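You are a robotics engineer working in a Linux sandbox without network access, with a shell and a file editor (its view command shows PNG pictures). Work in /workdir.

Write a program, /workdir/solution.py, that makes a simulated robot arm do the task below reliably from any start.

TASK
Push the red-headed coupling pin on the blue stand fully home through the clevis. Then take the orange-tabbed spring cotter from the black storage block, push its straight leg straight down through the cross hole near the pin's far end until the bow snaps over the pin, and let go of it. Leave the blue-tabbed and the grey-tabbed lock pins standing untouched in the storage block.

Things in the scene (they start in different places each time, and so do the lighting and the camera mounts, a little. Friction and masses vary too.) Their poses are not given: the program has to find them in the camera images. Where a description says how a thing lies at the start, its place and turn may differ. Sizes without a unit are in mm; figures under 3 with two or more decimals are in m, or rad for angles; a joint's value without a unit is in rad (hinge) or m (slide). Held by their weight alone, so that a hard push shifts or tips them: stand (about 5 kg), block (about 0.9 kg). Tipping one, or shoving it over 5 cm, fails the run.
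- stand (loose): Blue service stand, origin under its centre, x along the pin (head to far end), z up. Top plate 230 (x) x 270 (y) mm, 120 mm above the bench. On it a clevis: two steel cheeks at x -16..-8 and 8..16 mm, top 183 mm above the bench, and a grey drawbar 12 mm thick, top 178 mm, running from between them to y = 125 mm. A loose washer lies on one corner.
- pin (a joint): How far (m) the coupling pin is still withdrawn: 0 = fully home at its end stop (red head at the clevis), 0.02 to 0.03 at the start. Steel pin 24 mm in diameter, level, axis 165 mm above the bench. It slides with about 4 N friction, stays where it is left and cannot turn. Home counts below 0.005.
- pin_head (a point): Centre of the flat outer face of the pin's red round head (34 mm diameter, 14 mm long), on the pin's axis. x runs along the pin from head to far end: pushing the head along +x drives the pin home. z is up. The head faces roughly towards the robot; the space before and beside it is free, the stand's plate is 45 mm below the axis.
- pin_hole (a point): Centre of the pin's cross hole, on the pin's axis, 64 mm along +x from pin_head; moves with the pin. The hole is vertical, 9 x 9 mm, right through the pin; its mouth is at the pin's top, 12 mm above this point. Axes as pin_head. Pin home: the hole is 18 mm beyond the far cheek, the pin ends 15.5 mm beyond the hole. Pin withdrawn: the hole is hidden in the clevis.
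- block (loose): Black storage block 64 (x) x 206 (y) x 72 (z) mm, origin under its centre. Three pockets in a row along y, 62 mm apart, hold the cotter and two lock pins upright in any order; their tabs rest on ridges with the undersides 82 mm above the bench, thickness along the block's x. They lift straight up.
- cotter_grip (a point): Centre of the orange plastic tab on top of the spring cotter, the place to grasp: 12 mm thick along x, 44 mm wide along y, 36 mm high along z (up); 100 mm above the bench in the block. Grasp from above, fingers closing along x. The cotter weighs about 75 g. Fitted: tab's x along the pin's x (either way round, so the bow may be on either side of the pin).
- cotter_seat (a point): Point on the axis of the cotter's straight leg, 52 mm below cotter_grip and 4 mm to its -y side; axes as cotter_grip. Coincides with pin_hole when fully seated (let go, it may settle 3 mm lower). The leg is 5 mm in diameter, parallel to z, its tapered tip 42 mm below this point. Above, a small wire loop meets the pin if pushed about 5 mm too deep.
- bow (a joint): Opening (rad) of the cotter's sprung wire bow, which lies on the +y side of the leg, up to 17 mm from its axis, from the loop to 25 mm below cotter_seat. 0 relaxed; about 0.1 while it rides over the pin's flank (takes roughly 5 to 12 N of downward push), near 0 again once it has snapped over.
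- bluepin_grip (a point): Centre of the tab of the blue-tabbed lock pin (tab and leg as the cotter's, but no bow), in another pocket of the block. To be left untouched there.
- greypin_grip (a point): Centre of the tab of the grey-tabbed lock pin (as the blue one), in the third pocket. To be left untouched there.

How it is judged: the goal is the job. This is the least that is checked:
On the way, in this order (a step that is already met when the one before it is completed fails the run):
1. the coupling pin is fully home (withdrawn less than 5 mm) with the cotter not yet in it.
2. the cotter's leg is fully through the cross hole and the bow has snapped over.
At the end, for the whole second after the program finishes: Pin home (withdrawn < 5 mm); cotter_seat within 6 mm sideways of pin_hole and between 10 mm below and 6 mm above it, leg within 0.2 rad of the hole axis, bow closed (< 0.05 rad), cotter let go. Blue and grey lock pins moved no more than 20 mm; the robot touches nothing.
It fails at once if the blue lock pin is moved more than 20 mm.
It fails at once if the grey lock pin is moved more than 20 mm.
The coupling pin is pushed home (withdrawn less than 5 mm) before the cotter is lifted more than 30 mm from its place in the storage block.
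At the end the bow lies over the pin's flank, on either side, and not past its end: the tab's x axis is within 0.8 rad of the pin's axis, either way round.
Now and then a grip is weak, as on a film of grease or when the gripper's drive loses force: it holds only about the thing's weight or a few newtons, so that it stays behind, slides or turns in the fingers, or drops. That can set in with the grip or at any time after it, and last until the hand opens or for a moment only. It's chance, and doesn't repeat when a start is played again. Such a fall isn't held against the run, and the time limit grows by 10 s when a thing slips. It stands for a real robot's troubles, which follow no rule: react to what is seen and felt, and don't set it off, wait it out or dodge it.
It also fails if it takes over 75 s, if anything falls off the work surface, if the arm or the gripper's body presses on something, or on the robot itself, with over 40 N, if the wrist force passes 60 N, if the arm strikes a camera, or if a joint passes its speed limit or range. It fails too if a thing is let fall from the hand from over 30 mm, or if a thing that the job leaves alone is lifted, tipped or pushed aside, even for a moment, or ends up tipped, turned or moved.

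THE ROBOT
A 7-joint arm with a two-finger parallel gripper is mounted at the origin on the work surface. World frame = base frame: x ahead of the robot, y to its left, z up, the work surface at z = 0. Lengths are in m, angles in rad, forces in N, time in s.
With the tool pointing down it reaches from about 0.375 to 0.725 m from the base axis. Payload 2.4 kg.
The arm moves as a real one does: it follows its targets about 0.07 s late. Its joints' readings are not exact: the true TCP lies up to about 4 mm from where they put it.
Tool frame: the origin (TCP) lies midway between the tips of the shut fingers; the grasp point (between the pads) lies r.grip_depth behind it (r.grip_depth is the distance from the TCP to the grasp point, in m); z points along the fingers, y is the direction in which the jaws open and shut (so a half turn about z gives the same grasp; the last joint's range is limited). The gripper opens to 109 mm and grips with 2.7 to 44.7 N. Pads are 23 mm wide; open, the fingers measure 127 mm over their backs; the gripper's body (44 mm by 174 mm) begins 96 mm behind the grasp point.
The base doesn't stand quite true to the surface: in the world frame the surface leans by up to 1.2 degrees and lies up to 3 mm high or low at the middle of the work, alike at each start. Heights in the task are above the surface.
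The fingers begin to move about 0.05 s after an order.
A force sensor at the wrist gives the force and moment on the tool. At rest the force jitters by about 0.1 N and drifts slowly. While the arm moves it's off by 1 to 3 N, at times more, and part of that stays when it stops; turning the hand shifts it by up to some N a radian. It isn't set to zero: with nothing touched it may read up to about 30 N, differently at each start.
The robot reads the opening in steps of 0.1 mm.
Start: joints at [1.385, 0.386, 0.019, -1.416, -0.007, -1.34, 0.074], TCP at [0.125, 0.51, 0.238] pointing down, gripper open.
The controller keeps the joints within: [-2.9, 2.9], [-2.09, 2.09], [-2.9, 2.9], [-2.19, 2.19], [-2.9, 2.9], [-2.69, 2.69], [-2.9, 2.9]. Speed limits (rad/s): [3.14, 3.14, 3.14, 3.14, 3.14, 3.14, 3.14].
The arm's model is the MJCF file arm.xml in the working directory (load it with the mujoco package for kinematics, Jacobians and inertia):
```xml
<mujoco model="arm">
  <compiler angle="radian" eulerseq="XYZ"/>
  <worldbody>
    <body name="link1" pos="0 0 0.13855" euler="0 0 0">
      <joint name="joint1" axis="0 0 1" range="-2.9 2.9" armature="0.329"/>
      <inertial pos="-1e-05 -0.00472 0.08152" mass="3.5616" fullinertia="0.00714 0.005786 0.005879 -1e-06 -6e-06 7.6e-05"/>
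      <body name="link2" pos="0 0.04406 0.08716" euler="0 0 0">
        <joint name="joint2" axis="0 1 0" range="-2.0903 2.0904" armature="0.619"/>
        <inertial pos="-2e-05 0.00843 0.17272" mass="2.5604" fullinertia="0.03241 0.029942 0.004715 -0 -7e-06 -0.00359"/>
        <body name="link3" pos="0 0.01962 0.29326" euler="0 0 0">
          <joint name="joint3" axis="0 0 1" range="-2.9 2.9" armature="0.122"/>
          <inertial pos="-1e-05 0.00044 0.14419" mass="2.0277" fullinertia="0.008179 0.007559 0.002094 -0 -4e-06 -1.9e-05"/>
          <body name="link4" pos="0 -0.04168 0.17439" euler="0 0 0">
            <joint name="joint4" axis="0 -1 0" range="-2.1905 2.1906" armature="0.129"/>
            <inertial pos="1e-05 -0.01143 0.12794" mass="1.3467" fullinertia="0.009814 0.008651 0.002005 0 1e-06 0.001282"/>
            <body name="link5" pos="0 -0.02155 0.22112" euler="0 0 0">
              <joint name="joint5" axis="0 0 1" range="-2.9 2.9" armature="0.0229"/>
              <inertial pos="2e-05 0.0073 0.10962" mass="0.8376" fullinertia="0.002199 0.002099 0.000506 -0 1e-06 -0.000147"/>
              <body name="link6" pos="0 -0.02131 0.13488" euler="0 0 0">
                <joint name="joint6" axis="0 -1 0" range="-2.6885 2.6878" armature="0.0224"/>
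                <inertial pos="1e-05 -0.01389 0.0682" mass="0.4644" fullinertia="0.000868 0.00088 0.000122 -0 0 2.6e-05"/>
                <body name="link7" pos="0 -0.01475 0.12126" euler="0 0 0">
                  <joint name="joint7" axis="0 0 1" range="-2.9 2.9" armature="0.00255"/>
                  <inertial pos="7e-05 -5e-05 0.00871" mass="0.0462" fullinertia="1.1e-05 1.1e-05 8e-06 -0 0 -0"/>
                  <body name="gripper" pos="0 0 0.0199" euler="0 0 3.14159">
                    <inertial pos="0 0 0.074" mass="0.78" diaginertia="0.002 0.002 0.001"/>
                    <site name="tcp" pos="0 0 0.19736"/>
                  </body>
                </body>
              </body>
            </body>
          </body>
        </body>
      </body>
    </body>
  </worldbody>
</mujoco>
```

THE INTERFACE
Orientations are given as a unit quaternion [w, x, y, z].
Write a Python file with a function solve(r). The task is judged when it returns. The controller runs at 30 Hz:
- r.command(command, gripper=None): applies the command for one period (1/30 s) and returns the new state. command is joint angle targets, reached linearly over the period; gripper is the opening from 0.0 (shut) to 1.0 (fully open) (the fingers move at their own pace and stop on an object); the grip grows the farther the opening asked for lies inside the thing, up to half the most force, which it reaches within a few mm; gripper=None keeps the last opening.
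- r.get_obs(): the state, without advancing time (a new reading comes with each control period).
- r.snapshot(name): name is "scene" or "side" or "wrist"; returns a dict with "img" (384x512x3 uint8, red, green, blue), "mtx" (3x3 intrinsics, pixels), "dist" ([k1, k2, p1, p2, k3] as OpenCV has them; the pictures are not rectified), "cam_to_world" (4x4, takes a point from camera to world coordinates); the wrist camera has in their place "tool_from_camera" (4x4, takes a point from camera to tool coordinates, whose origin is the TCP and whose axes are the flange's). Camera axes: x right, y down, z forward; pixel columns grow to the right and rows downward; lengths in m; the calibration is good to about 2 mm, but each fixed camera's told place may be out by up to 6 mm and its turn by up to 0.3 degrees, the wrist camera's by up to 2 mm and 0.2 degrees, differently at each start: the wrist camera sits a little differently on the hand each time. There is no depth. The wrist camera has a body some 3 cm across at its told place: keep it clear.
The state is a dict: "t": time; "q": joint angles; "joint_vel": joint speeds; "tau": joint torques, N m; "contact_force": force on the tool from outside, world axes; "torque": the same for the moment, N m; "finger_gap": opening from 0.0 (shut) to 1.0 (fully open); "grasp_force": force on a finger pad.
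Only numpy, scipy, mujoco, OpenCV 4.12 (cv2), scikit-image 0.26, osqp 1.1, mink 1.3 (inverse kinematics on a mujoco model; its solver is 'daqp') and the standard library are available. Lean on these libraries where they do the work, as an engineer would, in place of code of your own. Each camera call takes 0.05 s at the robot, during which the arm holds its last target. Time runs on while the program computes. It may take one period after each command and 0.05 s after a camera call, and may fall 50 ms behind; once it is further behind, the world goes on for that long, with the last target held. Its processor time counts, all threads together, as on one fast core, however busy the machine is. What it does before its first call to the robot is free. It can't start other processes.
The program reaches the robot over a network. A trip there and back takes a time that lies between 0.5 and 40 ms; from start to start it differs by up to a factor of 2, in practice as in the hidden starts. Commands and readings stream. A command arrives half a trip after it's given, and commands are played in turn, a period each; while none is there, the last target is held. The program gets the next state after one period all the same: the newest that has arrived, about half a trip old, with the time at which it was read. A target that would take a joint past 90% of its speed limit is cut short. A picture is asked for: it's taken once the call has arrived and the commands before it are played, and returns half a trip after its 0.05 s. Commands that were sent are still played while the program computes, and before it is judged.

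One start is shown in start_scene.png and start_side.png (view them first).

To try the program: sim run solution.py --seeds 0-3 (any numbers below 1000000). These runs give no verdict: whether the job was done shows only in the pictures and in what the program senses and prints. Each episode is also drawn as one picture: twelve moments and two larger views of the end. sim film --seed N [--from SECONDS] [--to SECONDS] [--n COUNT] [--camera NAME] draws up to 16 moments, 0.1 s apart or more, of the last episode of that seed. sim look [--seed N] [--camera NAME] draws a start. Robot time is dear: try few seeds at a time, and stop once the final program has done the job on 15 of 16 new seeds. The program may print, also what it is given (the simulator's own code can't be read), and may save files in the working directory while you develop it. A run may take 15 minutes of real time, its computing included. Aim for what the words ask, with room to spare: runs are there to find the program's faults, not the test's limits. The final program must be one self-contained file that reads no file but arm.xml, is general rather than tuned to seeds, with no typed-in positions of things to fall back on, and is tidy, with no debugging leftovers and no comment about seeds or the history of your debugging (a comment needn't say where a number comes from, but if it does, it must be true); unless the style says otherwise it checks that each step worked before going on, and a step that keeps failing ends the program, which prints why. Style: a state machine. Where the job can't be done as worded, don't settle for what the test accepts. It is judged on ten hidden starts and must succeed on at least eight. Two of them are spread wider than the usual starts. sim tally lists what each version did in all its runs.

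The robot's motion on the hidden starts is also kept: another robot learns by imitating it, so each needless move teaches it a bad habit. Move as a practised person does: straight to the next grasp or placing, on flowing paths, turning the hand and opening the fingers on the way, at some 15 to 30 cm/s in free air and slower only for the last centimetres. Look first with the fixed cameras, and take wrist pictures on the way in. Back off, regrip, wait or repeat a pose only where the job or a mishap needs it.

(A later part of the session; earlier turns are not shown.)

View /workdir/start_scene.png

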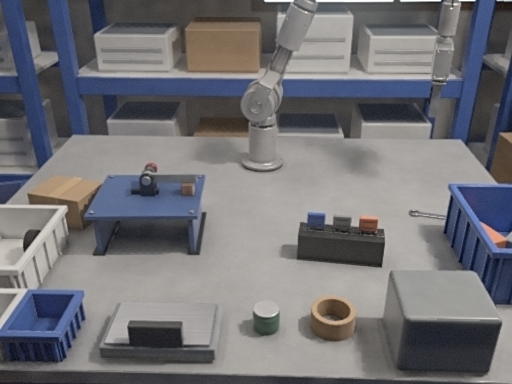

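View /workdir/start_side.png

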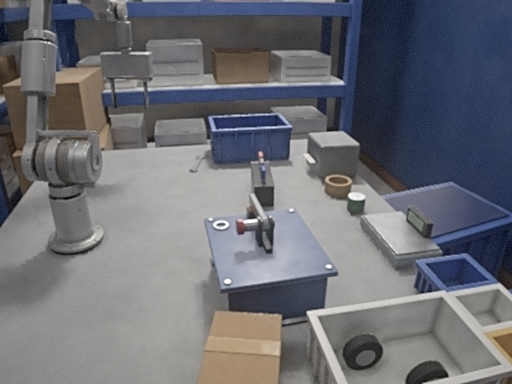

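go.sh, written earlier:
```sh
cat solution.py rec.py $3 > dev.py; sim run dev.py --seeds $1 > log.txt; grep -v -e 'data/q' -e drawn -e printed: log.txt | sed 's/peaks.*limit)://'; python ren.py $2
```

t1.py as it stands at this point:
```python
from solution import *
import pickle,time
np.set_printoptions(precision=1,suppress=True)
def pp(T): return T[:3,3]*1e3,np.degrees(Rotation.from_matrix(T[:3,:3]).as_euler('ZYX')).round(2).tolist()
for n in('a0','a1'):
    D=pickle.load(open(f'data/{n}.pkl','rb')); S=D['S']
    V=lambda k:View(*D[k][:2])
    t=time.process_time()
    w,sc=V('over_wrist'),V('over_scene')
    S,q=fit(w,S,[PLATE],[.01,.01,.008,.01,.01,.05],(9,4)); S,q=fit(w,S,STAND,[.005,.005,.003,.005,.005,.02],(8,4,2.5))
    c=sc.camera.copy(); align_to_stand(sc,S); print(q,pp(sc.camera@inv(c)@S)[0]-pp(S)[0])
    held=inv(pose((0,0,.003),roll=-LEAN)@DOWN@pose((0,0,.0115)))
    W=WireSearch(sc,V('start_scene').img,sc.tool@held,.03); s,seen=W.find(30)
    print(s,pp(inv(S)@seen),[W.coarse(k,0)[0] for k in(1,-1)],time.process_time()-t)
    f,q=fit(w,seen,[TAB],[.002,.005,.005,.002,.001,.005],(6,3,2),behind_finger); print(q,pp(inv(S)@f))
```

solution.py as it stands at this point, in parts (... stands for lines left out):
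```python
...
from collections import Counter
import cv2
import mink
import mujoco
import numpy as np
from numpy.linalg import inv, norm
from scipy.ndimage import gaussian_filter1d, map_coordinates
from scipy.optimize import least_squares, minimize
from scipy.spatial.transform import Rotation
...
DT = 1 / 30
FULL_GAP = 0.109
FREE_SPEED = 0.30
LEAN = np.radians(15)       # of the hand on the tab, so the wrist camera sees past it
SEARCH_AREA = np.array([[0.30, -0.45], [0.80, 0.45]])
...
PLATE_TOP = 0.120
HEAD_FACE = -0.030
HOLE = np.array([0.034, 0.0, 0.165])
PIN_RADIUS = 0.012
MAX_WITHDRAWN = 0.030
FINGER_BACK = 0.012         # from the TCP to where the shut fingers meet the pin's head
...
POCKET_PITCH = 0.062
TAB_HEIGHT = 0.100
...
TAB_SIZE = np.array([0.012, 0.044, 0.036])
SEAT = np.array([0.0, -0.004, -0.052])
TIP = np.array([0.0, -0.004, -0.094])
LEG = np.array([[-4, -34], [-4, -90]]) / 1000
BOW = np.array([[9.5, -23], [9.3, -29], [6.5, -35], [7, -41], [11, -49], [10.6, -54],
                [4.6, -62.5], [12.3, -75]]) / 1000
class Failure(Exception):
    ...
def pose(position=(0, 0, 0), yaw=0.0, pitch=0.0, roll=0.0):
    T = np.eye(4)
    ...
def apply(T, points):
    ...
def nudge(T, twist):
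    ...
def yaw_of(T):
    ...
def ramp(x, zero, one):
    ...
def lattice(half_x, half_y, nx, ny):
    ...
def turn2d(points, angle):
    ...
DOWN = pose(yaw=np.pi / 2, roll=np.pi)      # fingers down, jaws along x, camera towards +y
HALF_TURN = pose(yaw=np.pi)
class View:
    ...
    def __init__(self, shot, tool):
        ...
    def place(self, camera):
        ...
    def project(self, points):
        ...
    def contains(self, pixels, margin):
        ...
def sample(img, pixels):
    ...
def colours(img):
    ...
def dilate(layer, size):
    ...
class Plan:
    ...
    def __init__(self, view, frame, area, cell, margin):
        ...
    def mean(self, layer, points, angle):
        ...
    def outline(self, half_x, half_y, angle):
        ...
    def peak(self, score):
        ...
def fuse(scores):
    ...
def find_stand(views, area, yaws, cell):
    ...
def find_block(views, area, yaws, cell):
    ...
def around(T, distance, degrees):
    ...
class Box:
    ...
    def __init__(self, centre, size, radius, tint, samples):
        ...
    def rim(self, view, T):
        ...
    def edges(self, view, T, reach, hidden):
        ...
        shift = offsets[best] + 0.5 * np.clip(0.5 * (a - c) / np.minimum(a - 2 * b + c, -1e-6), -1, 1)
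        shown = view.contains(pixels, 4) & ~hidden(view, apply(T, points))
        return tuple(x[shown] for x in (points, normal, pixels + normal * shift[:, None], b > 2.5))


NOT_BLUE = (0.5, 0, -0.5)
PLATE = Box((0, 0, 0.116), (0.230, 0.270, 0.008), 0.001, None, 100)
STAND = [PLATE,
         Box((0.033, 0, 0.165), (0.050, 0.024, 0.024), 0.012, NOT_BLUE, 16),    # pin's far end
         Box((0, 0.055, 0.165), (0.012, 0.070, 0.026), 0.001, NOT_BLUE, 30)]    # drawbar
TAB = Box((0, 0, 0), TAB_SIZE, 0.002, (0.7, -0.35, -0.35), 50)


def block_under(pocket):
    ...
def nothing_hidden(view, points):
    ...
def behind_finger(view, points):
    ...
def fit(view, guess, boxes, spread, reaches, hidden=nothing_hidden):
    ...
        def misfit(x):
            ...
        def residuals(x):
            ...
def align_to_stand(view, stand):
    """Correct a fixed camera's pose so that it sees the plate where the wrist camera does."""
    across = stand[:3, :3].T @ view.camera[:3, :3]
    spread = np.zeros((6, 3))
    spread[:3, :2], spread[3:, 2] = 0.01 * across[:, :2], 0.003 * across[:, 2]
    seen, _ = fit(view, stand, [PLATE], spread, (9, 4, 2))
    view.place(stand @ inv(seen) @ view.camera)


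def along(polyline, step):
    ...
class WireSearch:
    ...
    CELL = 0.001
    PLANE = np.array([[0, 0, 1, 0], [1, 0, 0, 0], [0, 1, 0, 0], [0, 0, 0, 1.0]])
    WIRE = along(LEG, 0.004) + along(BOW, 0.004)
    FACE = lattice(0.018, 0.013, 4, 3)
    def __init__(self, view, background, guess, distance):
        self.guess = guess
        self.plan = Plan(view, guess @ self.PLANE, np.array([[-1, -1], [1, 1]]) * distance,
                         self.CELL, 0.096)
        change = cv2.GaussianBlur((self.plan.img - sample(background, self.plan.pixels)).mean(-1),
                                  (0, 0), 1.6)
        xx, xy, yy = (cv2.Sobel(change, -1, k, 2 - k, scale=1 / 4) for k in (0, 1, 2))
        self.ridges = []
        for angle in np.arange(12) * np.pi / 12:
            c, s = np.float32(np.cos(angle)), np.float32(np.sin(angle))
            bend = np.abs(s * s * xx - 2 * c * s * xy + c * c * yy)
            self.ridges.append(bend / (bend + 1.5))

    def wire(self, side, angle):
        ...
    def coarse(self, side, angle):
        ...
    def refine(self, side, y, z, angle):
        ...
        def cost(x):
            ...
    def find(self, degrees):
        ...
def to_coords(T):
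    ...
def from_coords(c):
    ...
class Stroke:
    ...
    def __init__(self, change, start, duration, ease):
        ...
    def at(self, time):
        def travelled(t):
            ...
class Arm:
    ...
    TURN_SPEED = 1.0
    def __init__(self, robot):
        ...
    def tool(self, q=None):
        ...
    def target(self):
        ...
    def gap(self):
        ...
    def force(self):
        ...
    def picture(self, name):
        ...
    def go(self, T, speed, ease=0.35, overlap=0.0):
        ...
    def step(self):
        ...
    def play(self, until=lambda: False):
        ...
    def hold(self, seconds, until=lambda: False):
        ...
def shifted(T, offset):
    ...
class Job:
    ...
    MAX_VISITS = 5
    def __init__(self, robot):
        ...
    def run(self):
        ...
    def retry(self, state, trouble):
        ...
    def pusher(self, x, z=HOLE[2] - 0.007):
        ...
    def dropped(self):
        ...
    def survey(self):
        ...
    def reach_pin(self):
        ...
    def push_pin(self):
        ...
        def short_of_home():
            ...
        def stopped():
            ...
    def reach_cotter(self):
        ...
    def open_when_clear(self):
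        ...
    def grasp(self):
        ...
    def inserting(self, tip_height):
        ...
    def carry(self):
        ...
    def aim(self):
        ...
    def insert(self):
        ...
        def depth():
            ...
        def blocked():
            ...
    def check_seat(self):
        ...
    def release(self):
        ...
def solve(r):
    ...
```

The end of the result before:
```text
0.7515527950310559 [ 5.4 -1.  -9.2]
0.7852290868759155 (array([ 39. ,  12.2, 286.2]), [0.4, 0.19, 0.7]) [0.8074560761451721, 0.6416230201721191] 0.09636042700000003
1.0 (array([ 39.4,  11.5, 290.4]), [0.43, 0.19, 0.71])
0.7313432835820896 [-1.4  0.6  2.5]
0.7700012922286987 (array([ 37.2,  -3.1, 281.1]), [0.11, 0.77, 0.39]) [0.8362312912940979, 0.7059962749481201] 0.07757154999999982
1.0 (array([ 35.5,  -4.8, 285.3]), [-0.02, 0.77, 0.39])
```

```bash
cd /workdir; cat >> t1.py <<'E'
    def crop(v,c,f,pts):
        M=np.array([[f,0,400-f*c[0]],[0,f,350-f*c[1]]]); im=cv2.warpAffine(v.img.astype(np.uint8),M,(800,700),flags=cv2.INTER_CUBIC)
        for u in pts: cv2.circle(im,(M@[*u,1]).round().astype(int),2,(0,255,0),-1)
        return im
    P=np.vstack([apply(S,PLATE.rim(sc,S)[0]),apply(S,[[.0495,.012*np.cos(a),.165+.012*np.sin(a)] for a in np.arange(0,6.3,.5)]),apply(f,[[0,*p] for p,_ in W.WIRE])])
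    r=np.hstack([np.rot90(W.ridges[6])[:,30:-30],np.rot90(W.ridges[3])[:,30:-30]]); r=cv2.resize((r*255).astype(np.uint8),(1050,700))
    cv2.imwrite(f'pics/{n}.png',np.hstack([crop(sc,sc.project(apply(S,[0,0,.18])),5,sc.project(P))[...,::-1],np.dstack([r]*3)]))
cv2.imwrite('pics/v.png',np.vstack([cv2.imread(f'pics/a{i}.png') for i in(0,1)]))
E
python t1.py
```

View /workdir/pics/v.png

```text
0.7515527950310559 [ 5.4 -1.  -9.2]
0.7852290868759155 (array([ 39. ,  12.2, 286.2]), [0.4, 0.19, 0.7]) [0.8074560761451721, 0.6416230201721191] 0.10010128799999995
1.0 (array([ 39.4,  11.5, 290.4]), [0.43, 0.19, 0.71])
0.7313432835820896 [-1.4  0.6  2.5]
0.7700012922286987 (array([ 37.2,  -3.1, 281.1]), [0.11, 0.77, 0.39]) [0.8362312912940979, 0.7059962749481201] 0.08023728099999983
1.0 (array([ 35.5,  -4.8, 285.3]), [-0.02, 0.77, 0.39])
```

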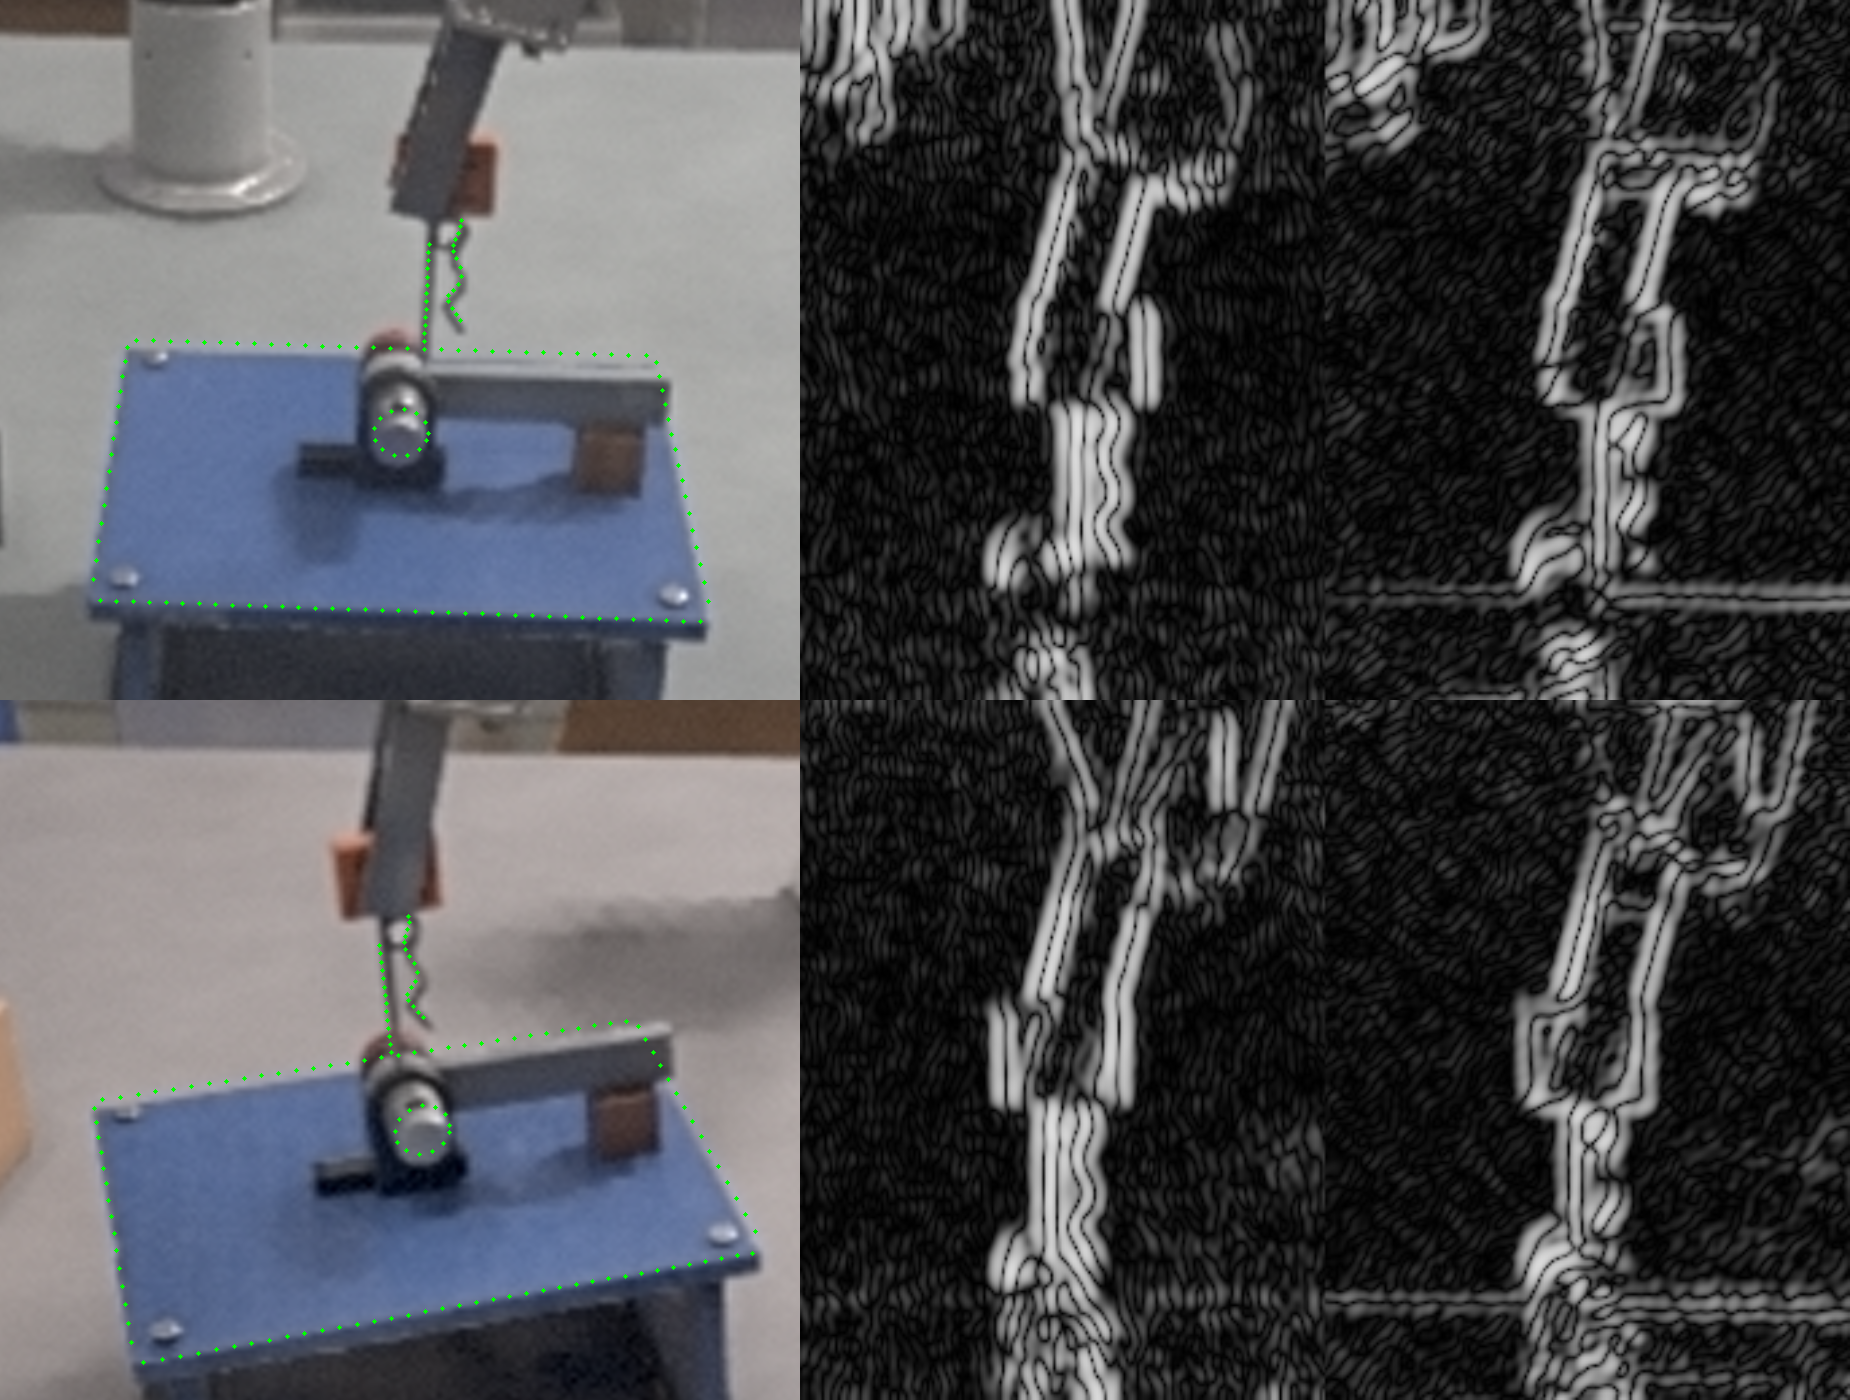

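```bash
cd /workdir; python - <<'E'
s=open('solution.py').read()
s=s.replace('''            bend = np.abs(s * s * xx - 2 * c * s * xy + c * c * yy)
            self.ridges.append(bend / (bend + 1.5))''','''            bend = np.maximum(-np.sign(change) * (s * s * xx - 2 * c * s * xy + c * c * yy), 0)
            self.ridges.append(bend / (bend + 2))''')
s=s.replace('''STAND = [PLATE,''','''PLATE_FACE = Box((0, 0, 0.119), (0.230, 0.270, 0.002), 0.001, None, 100)
STAND = [PLATE,''').replace("fit(view, stand, [PLATE], spread","fit(view, stand, [PLATE_FACE], spread")
open('solution.py','w').write(s)
E
python t1.py; sh go.sh 0-3 r
```

```text
0.7515527950310559 [ 2.9 -0.2 -4.9]
0.6885555982589722 (array([ 39. ,  13.7, 291.7]), [0.4, 0.19, -0.39]) [0.714267909526825, 0.5608041882514954] 0.10090684900000002
1.0 (array([ 39.4,  11.6, 290.5]), [0.41, 0.19, -0.38])
0.7313432835820896 [-3.9 -0.1  7. ]
0.682810366153717 (array([ 37.3,  -4.1, 286.1]), [0.11, 0.77, 1.66]) [0.7350572943687439, 0.5914329886436462] 0.08465987200000002
1.0 (array([ 35.5,  -4.7, 285.6]), [0.04, 0.77, 1.66])
seed 0: ran (15.11 s, 0.24 s of it while the program computed)
   {'wrist_N': 15.77, 'joint_speed': 0.31}
    Done: the pin is home and the cotter is seated.
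    survey@0.0 reach_pin@0.1 push_pin@2.8 reach_cotter@4.8 grasp@6.7 carry@8.0 aim@10.4 insert@10.6 check_seat@12.7 release@12.7
seed 1: ran (18.01 s, 0.27 s of it while the program computed)
   {'wrist_N': 13.2, 'joint_speed': 0.3}
    Done: the pin is home and the cotter is seated.
    survey@0.0 reach_pin@0.1 push_pin@4.1 reach_cotter@6.5 grasp@9.1 carry@10.4 aim@13.3 insert@13.5 check_seat@15.6 release@15.6
seed 2: ran (15.41 s, 0.24 s of it while the program computed)
   {'wrist_N': 13.52, 'joint_speed': 0.2}
    Done: the pin is home and the cotter is seated.
    survey@0.0 reach_pin@0.1 push_pin@2.3 reach_cotter@4.4 grasp@6.8 carry@8.1 aim@10.8 insert@10.9 check_seat@13.0 release@13.0
seed 3: ran (16.51 s, 0.25 s of it while the program computed)
   {'wrist_N': 17.93, 'joint_speed': 0.25}
    Done: the pin is home and the cotter is seated.
    survey@0.0 reach_pin@0.1 push_pin@3.6 reach_cotter@5.7 grasp@7.8 carry@9.2 aim@11.8 insert@11.9 check_seat@14.1 release@14.1
4 run
```

```bash
cd /workdir; cat > an.py <<'E'
from solution import *
import pickle,sys
np.set_printoptions(precision=1,suppress=True,linewidth=200)
def pp(T): return f"{T[:3,3]*1e3} {np.degrees(Rotation.from_matrix(T[:3,:3]).as_euler('ZYX')).round(2).tolist()}"
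class Fake:
    def get_obs(s): return {'q':np.zeros(7)}
A=Arm(Fake())
def load(n):
    L=pickle.load(open(f'data/{n}.pkl','rb')); segs=[]; last=None
    for i,e in enumerate(L):
        if e[0]=='state': segs.append(dict(name=e[1],t=e[2],v=e[3],obs=[],views={},last=last,all=[]))
        elif e[0] in'co':
            last=e[1]
            if e[0]=='c': segs[-1]['obs'].append(e[1:])
        elif e[0]=='s':
            v=View(e[1],A.tool((last['q']+L[i+1][1]['q'])/2)); segs[-1]['views'][e[2]]=v; segs[-1]['all'].append(v)
        elif e[0]=='end': segs[-1]['views']['end'+e[2]]=View(e[1],A.tool(last['q']))
    return segs
def seg(S,n,k=0): return [s for s in S if s['name']==n][k]
def crop(v,c,f,pts=(),size=(380,380)):
    M=np.array([[f,0,size[0]/2-f*c[0]],[0,f,size[1]/2-f*c[1]]]); im=cv2.warpAffine(v.img.astype(np.uint8),M,size,flags=cv2.INTER_CUBIC)
    for u in pts: cv2.circle(im,(M@[*u,1]).round().astype(int),1,(0,255,0),-1)
    return im
if __name__=='__main__':
  rows=[]
  for n in sys.argv[1:]:
    S=load(n); a=seg(S,'aim'); I=seg(S,'insert'); st=I['v']['stand']; held=I['v']['held']
    print(n,'stand',pp(st),'moved',pp(inv(a['v']['stand'])@st),'held change',pp(inv(a['v']['held'])@held))
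    w,sc=a['views']['wrist'],a['views']['scene']; align_to_stand(sc,st); C=w.tool@held
    hole=apply(st,[[.034+a*.0045,b*.0045,.176] for a in(-1,1) for b in(-1,1)])
    wire=np.array([[0,*p] for p,_ in WireSearch.WIRE])
    f0=I['last']['contact_force']; F=np.array([(o['contact_force']-f0)@st[:3,:3] for o,_,_ in I['obs']])
    tip=np.array([apply(inv(st)@A.tool(o['q'])@held,TIP)-HOLE-[0,0,.012] for o,_,_ in I['obs']])*1e3
    im=np.full((380,380,3),255,np.uint8); X=(35-tip[:,2])*4
    cv2.line(im,(0,250),(380,250),(0,0,0)); cv2.line(im,(140,0),(140,380),(0,0,0)); cv2.line(im,(0,60),(380,60),(0,0,0))
    for k,c in enumerate([(255,0,0),(0,160,0),(0,0,255)]):
        cv2.polylines(im,[np.c_[X,250-10*F[:,k]].astype(np.int32)],False,c)
        if k<2: cv2.polylines(im,[np.c_[X,60-20*tip[:,k]].astype(np.int32)],False,c)
    cv2.putText(im,n,(5,370),0,.6,0)
    e=S[-1]['views']
    rows.append(np.hstack([crop(w,w.project(apply(C,[0,0,-.05])),4,w.project(np.vstack([hole,apply(C,[TIP])]))),
      crop(sc,sc.project(apply(C,[0,0,-.08])),5,sc.project(np.vstack([apply(C,wire),apply(st,[[.0495,.012*np.cos(a),.165+.012*np.sin(a)] for a in np.arange(0,6.3,.5)])]))),im,
      crop(e['endscene'],sc.project(apply(st,HOLE+[0,0,.02])),5),crop(e['endwrist'],e['endwrist'].project(apply(st,HOLE+[0,0,.03])),3)]))
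  cv2.imwrite('pics/v.png',np.vstack(rows)[...,::-1])
E
python an.py r0 r1 r2 r3; ls pics
```

View /workdir/pics/v.png

```text
r0 stand [580.2 119.4   5.6] [-0.01, -0.51, -0.36] moved [-1.5 -0.2  0.1] [-0.04, 0.0, -0.12] held change [ 0.2 -2.1 -0.2] [-0.09, 0.0, 0.02]
r1 stand [ 598.  -204.3    7.9] [20.83, -0.46, -0.37] moved [ 1.4 -0.2 -0.4] [0.1, 0.18, 0.19] held change [-1.7  0.3 -0.3] [-0.07, -0.0, -0.0]
r2 stand [539.9 224.4   4. ] [-18.65, -0.87, -0.11] moved [-0.3 -0.4 -0. ] [0.09, -0.2, -0.04] held change [ 0.3 -1.7 -1.3] [-0.02, -0.0, -0.43]
r3 stand [ 479.9 -142.     6.2] [3.82, -0.42, -0.3] moved [-1.5  0.4 -0.5] [-0.07, -0.29, 0.07] held change [-1.3  3.9  8.5] [-0.25, -0.0, 0.79]
a0.png
a1.png
film_14_0.png
film_14_1.png
film_18_0.png
film_18_1.png
film_18_2.png
film_18_3.png
look_1.png
look_2.png
look_3.png
look_4.png
v.png
```

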